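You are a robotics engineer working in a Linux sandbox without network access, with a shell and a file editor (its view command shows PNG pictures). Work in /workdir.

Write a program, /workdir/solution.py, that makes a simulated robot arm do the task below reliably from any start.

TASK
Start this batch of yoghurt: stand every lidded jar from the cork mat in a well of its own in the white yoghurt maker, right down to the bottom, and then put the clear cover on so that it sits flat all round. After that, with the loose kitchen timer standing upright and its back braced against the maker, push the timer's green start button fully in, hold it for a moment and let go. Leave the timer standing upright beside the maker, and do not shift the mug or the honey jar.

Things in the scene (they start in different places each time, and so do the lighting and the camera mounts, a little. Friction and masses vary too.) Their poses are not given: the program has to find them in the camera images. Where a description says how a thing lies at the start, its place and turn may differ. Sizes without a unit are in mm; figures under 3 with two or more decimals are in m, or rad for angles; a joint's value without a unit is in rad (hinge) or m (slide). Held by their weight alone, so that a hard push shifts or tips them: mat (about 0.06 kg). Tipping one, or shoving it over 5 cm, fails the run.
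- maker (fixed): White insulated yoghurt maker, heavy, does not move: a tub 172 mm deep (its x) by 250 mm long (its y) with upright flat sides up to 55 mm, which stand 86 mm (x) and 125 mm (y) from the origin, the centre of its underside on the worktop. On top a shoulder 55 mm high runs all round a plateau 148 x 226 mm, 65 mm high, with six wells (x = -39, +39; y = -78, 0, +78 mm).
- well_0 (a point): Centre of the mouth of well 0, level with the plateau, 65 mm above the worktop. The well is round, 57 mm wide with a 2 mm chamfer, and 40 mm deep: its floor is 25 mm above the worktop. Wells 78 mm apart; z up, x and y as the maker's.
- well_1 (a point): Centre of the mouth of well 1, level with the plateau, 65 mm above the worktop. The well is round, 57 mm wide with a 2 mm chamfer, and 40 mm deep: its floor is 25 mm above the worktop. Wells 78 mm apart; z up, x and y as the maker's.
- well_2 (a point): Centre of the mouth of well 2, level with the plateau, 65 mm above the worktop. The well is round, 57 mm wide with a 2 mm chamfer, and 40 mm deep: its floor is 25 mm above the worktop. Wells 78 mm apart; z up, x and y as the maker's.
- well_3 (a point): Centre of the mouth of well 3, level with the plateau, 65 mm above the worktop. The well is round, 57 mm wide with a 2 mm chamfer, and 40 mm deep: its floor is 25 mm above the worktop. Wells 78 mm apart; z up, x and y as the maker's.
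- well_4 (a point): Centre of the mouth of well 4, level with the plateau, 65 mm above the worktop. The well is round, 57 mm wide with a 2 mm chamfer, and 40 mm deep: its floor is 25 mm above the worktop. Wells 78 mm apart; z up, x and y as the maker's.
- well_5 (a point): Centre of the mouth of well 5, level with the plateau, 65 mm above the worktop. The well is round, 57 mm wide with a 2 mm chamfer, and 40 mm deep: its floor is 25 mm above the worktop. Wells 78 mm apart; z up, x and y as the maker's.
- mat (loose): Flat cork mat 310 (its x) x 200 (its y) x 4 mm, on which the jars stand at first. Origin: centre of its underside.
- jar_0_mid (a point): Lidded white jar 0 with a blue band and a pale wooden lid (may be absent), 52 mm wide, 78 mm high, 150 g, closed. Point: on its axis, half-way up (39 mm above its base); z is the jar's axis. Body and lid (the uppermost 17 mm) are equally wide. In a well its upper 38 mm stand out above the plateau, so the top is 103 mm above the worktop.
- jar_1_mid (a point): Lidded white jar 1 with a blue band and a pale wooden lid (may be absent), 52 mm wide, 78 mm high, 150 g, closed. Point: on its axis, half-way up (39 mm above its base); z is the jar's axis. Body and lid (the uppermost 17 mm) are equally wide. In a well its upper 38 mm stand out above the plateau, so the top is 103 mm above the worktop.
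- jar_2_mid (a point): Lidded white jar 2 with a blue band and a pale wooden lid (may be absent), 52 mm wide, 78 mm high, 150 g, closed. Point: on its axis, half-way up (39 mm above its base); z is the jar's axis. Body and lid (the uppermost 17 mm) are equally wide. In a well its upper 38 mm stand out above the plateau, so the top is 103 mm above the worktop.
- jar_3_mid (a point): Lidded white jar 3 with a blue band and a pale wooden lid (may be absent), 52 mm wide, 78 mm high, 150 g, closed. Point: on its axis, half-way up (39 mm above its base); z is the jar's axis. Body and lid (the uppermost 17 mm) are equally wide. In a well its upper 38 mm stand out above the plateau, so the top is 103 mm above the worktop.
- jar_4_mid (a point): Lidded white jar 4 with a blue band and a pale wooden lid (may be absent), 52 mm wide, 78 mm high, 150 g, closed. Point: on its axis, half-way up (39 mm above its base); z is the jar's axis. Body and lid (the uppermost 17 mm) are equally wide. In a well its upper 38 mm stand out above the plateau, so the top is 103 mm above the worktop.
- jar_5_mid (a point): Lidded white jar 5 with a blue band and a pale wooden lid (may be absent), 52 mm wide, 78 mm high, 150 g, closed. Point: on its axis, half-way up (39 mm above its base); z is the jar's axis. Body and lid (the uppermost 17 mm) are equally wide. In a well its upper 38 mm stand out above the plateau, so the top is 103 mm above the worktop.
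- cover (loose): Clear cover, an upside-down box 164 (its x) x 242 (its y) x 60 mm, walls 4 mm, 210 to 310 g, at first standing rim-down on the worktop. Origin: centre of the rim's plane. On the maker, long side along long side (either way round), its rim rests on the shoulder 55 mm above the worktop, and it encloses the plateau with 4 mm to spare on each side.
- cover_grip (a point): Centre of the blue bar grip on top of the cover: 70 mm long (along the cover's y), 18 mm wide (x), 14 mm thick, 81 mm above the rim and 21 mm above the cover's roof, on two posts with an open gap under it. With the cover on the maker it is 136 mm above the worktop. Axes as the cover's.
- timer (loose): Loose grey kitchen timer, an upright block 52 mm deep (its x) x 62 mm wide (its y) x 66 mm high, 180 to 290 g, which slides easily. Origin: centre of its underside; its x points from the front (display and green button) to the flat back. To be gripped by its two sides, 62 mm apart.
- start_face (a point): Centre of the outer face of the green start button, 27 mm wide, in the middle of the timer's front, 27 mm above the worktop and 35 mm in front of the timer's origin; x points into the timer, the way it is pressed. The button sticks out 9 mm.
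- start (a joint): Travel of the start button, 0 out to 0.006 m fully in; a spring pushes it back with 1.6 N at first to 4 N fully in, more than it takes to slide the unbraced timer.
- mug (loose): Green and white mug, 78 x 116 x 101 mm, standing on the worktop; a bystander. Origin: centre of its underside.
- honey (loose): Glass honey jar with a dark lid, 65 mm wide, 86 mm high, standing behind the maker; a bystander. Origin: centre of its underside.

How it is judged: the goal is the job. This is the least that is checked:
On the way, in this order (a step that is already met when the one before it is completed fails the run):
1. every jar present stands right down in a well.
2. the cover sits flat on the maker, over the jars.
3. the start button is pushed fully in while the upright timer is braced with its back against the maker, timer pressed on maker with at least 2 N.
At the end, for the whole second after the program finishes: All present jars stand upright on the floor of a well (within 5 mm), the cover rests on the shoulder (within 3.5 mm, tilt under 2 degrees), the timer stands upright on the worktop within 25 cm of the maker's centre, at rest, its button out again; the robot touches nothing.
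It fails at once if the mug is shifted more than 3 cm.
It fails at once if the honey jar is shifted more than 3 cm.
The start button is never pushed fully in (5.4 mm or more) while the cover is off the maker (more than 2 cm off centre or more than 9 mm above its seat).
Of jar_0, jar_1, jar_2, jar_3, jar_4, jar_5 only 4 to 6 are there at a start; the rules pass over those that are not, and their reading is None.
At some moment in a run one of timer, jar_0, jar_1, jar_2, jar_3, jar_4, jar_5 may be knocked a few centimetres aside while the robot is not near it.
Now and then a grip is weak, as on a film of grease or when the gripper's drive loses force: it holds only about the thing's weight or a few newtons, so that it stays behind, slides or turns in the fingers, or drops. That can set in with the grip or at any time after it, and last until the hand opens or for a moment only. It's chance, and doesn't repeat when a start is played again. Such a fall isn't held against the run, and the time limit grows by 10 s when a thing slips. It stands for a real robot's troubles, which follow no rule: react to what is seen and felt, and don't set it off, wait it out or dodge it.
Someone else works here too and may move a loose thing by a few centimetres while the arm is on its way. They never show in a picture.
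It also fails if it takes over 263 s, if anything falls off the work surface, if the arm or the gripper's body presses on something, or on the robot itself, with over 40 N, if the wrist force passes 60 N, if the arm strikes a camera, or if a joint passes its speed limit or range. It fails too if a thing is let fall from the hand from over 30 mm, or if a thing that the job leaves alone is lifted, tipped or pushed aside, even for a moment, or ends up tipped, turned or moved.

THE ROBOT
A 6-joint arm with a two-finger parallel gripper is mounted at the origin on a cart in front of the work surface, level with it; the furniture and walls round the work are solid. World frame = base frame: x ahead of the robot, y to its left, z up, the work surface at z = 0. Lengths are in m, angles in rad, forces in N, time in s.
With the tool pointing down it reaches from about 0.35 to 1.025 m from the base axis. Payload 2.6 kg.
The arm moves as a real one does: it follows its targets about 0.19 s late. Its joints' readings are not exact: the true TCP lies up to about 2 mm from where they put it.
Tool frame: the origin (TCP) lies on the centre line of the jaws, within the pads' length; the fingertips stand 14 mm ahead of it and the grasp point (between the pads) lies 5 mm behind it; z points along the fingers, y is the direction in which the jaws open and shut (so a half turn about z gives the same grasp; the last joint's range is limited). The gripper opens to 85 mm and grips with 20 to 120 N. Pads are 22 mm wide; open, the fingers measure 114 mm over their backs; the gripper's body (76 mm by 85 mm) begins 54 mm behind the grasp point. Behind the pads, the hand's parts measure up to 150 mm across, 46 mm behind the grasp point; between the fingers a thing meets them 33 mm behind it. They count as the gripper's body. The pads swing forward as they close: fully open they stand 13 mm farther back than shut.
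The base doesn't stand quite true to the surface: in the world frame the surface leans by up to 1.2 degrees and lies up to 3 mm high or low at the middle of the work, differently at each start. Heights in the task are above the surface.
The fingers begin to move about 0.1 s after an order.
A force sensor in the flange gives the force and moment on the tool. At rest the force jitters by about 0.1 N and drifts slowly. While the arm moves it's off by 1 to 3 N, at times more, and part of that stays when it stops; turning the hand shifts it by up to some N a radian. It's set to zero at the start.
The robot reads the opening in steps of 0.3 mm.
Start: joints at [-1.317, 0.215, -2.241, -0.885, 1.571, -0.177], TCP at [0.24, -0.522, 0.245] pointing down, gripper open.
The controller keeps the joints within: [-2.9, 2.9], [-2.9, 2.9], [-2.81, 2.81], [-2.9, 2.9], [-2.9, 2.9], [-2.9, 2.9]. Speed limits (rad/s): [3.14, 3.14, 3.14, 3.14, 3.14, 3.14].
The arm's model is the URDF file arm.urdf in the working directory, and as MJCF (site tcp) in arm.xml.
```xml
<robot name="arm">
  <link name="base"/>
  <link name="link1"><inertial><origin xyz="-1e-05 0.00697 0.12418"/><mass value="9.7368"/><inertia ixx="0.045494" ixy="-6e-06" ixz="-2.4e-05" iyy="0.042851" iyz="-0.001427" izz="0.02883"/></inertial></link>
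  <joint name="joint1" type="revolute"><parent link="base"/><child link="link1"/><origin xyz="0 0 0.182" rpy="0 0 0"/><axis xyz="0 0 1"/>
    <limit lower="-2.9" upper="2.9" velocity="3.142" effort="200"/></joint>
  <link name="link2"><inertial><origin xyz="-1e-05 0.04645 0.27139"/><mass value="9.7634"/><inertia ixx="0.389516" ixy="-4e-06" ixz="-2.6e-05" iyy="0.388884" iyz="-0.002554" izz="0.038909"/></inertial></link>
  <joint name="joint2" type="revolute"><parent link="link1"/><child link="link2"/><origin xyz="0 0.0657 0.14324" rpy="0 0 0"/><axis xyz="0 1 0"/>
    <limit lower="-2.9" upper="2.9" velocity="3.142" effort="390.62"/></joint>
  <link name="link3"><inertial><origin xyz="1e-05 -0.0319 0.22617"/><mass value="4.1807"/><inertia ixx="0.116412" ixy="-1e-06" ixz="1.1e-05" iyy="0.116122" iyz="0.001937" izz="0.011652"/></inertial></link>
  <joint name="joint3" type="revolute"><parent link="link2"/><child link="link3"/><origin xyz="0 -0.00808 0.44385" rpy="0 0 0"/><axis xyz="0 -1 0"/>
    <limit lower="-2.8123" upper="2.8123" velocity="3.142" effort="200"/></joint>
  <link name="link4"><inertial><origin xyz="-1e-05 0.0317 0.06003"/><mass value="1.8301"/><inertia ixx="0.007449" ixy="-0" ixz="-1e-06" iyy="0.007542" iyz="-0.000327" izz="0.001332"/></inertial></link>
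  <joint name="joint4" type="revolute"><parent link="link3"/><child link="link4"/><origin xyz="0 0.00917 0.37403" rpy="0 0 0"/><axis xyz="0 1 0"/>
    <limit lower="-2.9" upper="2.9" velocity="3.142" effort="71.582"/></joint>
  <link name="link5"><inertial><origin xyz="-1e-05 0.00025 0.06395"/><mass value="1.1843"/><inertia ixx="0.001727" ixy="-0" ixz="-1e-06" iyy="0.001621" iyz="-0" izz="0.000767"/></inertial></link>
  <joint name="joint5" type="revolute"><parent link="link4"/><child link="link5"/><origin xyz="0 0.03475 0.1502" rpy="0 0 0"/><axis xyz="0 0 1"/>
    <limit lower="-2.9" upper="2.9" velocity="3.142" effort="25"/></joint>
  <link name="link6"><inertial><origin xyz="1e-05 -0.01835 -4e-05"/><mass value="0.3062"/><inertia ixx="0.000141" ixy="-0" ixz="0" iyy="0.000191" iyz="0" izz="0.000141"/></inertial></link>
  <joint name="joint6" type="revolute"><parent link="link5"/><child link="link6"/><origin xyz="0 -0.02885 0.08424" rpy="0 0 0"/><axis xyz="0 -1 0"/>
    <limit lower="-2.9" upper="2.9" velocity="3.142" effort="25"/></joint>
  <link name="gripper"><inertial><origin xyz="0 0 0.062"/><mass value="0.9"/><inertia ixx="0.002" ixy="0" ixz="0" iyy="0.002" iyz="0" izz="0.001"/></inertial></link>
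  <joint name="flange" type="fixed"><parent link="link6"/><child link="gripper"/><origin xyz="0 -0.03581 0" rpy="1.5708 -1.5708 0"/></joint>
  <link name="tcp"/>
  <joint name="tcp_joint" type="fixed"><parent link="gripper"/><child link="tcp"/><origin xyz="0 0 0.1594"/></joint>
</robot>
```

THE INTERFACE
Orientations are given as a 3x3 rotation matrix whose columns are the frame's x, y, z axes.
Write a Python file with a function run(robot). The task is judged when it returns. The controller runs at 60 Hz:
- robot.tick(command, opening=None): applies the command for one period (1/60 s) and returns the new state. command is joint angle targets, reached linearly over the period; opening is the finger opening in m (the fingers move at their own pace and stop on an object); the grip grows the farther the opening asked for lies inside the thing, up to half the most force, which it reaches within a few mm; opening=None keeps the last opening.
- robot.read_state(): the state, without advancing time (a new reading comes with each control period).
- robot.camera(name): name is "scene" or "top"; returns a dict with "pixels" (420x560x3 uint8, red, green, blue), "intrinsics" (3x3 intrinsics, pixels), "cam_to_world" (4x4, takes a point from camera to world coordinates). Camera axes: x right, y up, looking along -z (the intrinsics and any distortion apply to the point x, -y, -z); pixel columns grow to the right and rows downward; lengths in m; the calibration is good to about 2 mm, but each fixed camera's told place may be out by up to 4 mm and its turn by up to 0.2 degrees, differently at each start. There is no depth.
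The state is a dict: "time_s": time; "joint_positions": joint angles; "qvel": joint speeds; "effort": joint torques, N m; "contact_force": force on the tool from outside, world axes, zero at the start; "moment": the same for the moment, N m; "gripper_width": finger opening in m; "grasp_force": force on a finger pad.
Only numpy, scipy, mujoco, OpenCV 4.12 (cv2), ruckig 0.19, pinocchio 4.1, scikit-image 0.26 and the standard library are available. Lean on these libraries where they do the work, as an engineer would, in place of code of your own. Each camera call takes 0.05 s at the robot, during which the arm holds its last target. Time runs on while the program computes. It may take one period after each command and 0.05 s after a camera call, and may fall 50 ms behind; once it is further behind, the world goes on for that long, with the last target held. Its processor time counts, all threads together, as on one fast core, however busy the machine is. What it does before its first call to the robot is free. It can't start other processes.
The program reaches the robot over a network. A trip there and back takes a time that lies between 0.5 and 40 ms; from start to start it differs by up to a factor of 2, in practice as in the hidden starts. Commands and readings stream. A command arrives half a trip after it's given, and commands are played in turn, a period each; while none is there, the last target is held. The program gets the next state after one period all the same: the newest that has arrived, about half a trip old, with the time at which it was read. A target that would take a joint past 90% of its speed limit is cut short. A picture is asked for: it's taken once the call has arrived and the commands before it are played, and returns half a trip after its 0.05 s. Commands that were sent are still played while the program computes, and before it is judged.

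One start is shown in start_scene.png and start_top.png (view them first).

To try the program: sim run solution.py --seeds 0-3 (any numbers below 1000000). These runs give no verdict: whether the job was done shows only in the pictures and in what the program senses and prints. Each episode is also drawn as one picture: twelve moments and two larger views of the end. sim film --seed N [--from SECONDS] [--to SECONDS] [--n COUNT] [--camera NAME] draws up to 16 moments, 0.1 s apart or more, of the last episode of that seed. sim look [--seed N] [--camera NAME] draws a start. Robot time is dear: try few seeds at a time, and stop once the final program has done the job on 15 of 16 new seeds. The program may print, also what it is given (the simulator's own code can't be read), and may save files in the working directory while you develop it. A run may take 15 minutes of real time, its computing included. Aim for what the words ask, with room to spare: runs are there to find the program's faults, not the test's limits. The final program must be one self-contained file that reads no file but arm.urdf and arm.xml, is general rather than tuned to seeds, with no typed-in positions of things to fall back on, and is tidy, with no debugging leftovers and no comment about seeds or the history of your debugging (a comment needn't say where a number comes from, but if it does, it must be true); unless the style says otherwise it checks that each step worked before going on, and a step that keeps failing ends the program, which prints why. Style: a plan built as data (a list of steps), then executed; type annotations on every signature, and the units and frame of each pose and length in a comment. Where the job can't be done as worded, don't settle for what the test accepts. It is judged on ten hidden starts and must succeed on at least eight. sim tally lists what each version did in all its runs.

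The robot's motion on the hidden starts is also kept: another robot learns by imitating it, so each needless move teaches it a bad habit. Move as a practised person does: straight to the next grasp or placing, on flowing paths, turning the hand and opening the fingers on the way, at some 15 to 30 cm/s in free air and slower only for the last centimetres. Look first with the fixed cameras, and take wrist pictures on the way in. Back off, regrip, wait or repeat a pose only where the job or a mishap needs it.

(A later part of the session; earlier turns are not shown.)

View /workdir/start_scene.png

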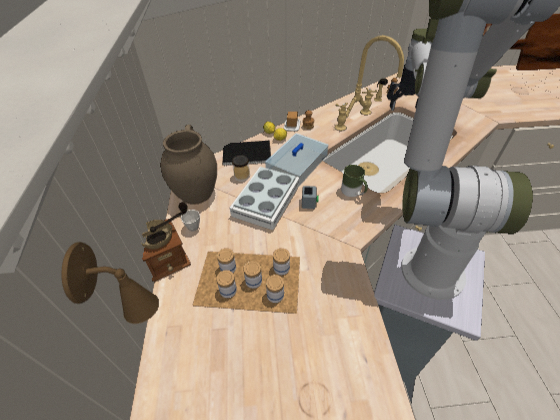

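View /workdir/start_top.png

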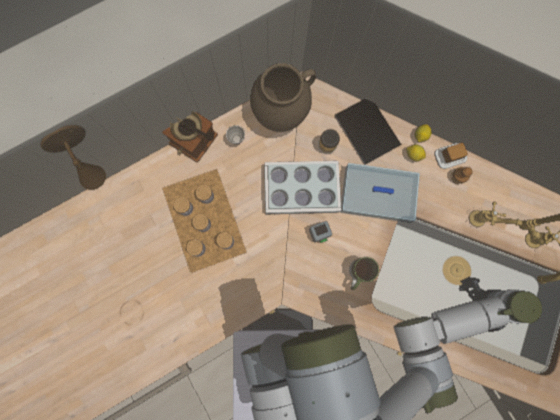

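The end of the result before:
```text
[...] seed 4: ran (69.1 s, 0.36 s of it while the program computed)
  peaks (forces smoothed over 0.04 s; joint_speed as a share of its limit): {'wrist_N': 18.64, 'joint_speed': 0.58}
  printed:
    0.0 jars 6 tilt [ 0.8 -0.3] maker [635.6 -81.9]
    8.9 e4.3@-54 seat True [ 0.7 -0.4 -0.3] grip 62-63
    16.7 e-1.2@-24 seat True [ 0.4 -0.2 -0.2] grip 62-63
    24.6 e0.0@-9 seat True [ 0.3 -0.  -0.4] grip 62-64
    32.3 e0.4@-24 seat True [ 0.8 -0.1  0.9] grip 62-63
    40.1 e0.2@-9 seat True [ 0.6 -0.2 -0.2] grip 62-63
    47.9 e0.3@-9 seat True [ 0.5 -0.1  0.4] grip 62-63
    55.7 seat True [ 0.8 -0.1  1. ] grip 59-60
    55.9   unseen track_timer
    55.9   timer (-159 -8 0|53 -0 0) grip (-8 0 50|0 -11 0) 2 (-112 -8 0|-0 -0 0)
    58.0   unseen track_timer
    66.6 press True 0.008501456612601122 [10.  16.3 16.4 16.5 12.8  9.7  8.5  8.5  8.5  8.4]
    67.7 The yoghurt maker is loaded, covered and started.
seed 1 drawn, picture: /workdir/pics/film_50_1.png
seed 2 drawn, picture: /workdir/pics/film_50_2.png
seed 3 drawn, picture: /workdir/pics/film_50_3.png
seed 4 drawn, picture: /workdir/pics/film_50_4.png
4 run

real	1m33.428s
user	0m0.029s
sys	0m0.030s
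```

```bash
cd /workdir; cat > dev/shots.py <<'E'
import pickle,cv2,numpy as np,sys
# args: file:time ...
ims=[]
for a in sys.argv[1:]:
    f,t=a.split(':'); L,S=pickle.load(open(f'data/{f}.pkl','rb')); S=S[:-1]
    for tt,n,d in S:
        if abs(tt-float(t))<.12:
            box=d['pixels'][105:345,140:420] if n=='scene' else d['pixels'][100:340,150:430]
            im=cv2.resize(box[...,::-1],None,fx=2.2,fy=2.2,interpolation=cv2.INTER_CUBIC); cv2.putText(im,f'{f} {tt:.1f}',(5,25),0,.8,(0,0,255),2); ims.append(im)
while len(ims)%3: ims.append(ims[0]*0)
cv2.imwrite('dev/z.png',np.vstack([np.hstack(ims[i:i+3]) for i in range(0,len(ims),3)]))
E
python dev/shots.py r1:40.8 r2:52.1 r3:36.1 r3:55.0 r4:55.9 r4:58.0 r1:50.0 r3:34.1
python - <<'E'
import pickle,numpy as np
for f,t,c in (('r2',51.7,(.584,-.385,.04)),('r3',1.8,(.582,-.339,.04))):
    L,S=pickle.load(open(f'/workdir/data/{f}.pkl','rb')); l=min(L,key=lambda l:abs(l[1]['time_s']-t)); print(l[3][:3],np.linalg.norm(l[3][:2]-c[:2]),np.linalg.norm(l[3][:3]-c))
E
```

View /workdir/dev/z.png

View /workdir/pics/film_50_4.png

View /workdir/pics/film_50_2.png

```text
[ 0.59274299 -0.23164972  0.1473694 ] 0.15359930636236488 0.1874058036315019
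[ 0.37723409 -0.2601876   0.21561714] 0.21940936662142918 0.28103709814073197
```

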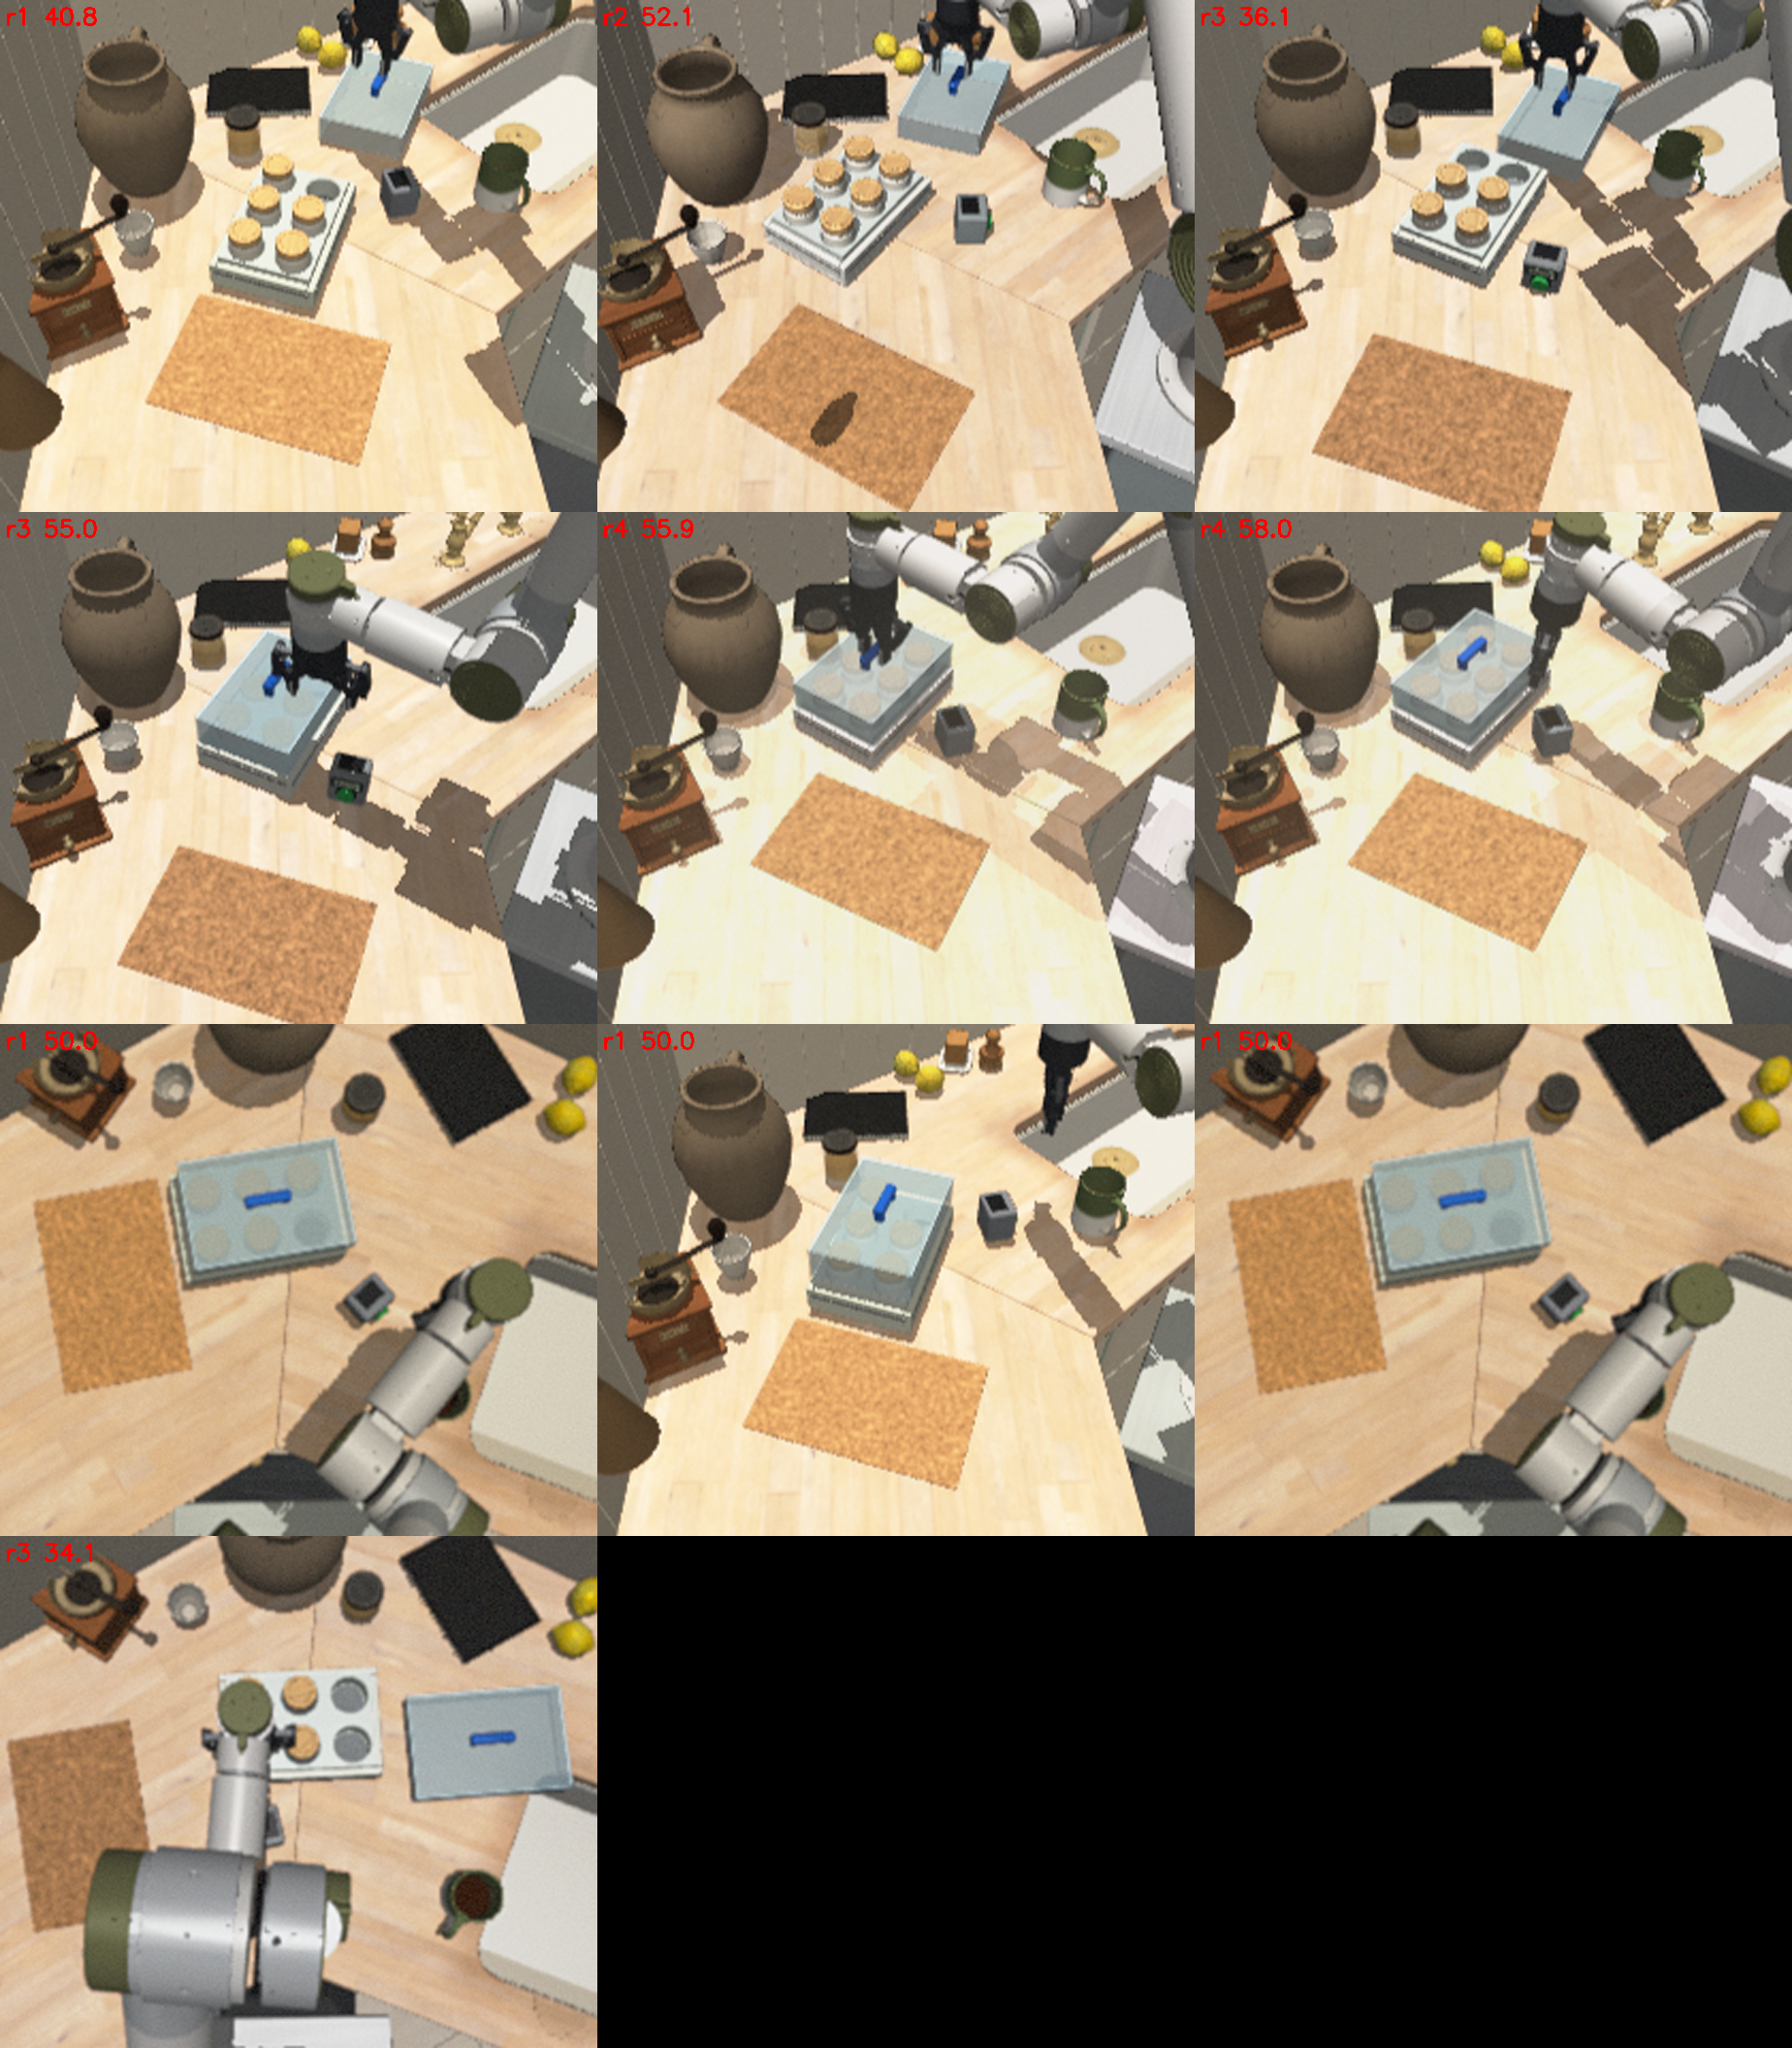

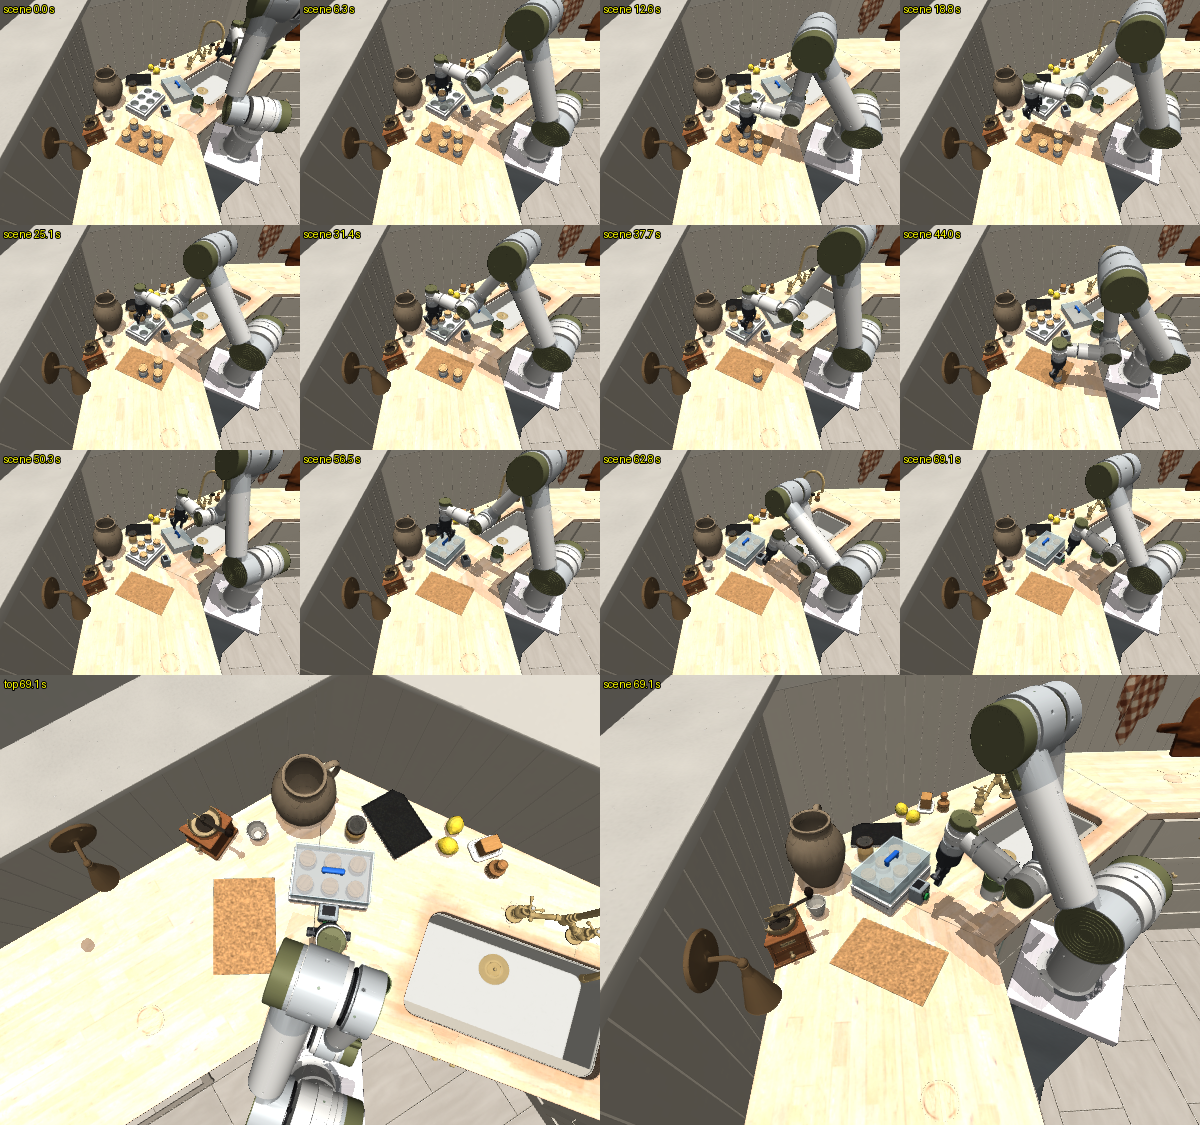

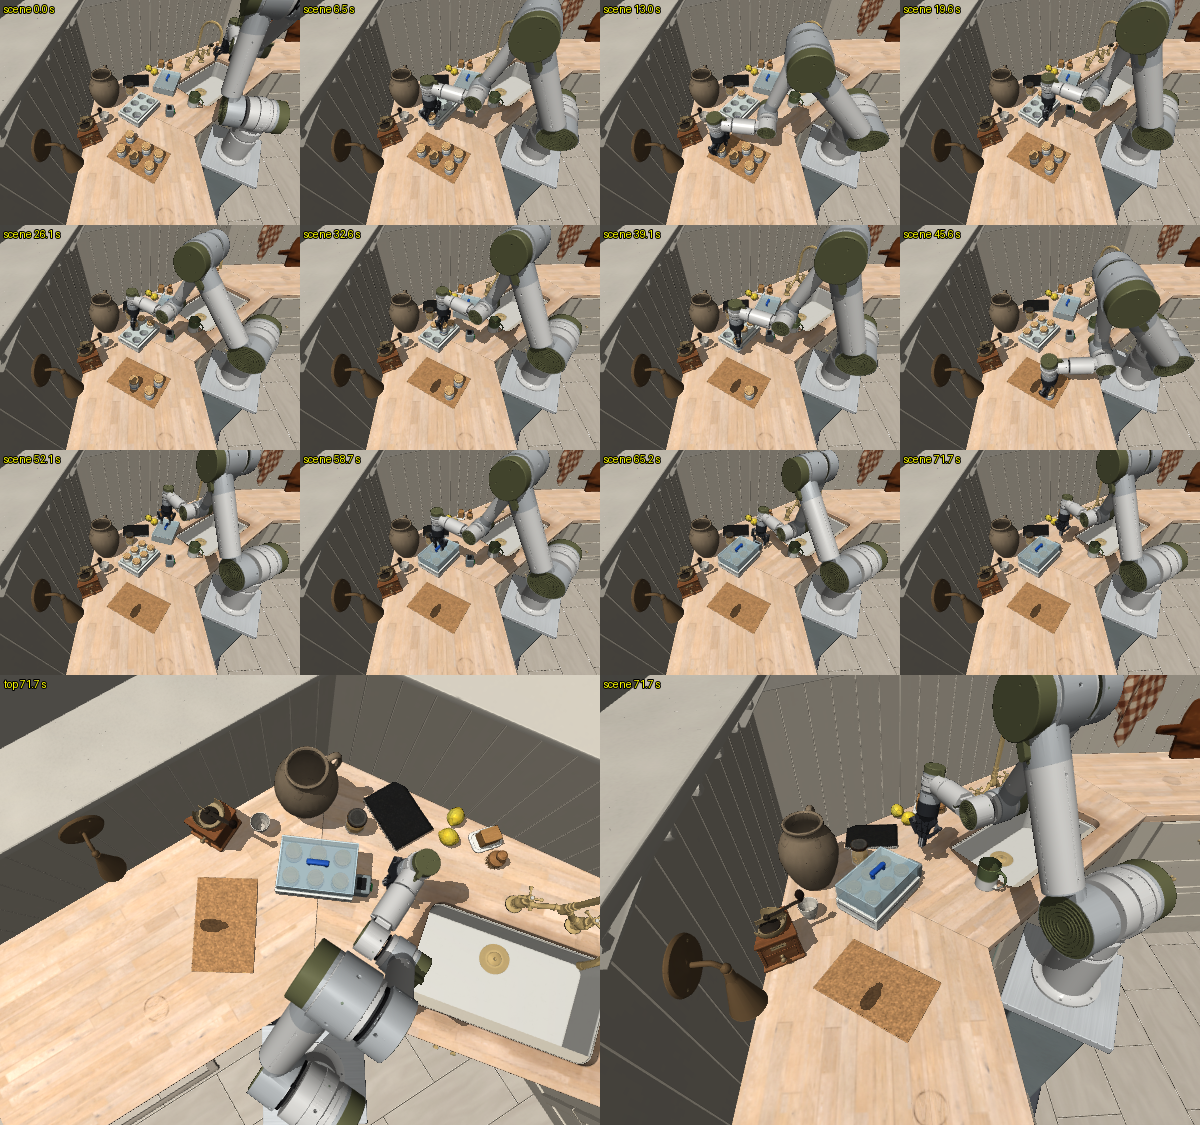

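```bash
cd /workdir; cat > dev/lib.py <<'E'
import pickle,sys,os,time
exec(open('/workdir/solution.py').read())
np.set_printoptions(precision=3,suppress=True,linewidth=200)
class Fake:
    def __init__(s,d): s.d=d
    def camera(s,n): return s.d[n]
    def read_state(s): return s.d['state']
def load(f):
    L,S=pickle.load(open(f'/workdir/data/{f}.pkl','rb')); S=S[:-1]
    R=Fake({'top':S[0][2],'scene':S[1][2],'state':L[0][1]}); return Kitchen(R),L,S,R
def view(K,shot): return View(K.cameras[shot[1]],shot[2]['pixels'].astype(np.float32))
E
cat > dev/t12.py <<'E'
exec(open('dev/lib.py').read())
def lg(c): return np.log(grey(c)+10)
ims=[]
for f,t in (('r3',55.0),('r4',55.9),('r4',58.0),('r4',0)):
    K,L,S,R=load(f); sh=[s for s in S if abs(s[0]-t)<.1 and s[1]=='scene'][0]; v=view(K,sh)
    for cue,c in ((grey,8),(grey,5),(lg,.08),(lg,.05)):
        m=lambda e:rectangle(PANEL_CENTRE,PANEL_HALF,10,cue,c); p,q=fit([v],K.timer,m,SLIDE_AND_TURN,(2,1.5)); print(f,t,c,round(q,2),(p-K.timer)[[0,1,3]]*[1e3,1e3,57])
    u=v.camera.project(K.timer[:3]+.04*UP).astype(int); ims.append(cv2.resize(v.image[u[1]-18:u[1]+18,u[0]-18:u[0]+18,::-1],(450,450),interpolation=0))
cv2.imwrite('dev/z.png',np.hstack(ims).astype(np.uint8))
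for f in ('r1','r2','r3','r4'):
    K,L,S,R=load(f); T=np.array([l[1]['time_s'] for l in L]); out=[]
    for s in S[2:]:
        h=L[np.searchsorted(T,s[0])][3]; j=min(K.jars,key=lambda j:apart(j,h))
        if s[1]=='scene' and apart(j,h)<.12: out.append('%.0f:%.2f'%(apart(j,h)*1e3,fit([view(K,s)],j,jar_model,SLIDE,(2,1.5))[1]))
    print(f,out)
E
python dev/t12.py; python dev/a2.py data/r4.pkl 55 68 dev/z2.png
```

View /workdir/dev/z.png

View /workdir/dev/z2.png

```text
r3 55.0 8 0.5 [ 4.009  0.612 -0.085]
r3 55.0 5 0.5 [ 4.009  0.612 -0.085]
r3 55.0 0.08 1.0 [ 0.271  0.562 -0.995]
r3 55.0 0.05 1.0 [ 0.271  0.562 -0.995]
r4 55.9 8 0.73 [ 1.301 -1.507 -1.187]
r4 55.9 5 0.73 [ 1.301 -1.507 -1.187]
r4 55.9 0.08 1.0 [ 1.184 -1.352 -1.057]
r4 55.9 0.05 1.0 [ 1.184 -1.352 -1.057]
r4 58.0 8 0.62 [ 1.408 -1.532 -0.411]
r4 58.0 5 0.62 [ 1.408 -1.532 -0.411]
r4 58.0 0.08 0.93 [ 1.652 -1.676  0.234]
r4 58.0 0.05 0.93 [ 1.652 -1.676  0.234]
r4 0 8 1.0 [ 0.419 -0.125 -0.465]
r4 0 5 1.0 [ 0.419 -0.125 -0.465]
r4 0 0.08 1.0 [ 0.41   0.068 -0.749]
r4 0 0.05 1.0 [ 0.41   0.068 -0.749]
r1 ['79:0.77', '76:0.82', '79:0.87', '41:0.10', '26:0.04']
r2 ['79:0.84', '28:0.14', '80:0.87', '61:0.16', '60:0.08', '36:0.13']
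r3 ['78:0.85', '76:0.86', '70:0.03', '33:0.11']
r4 ['77:0.80', '77:0.79', '17:0.13', '50:0.06', '44:0.08', '17:0.08']
```

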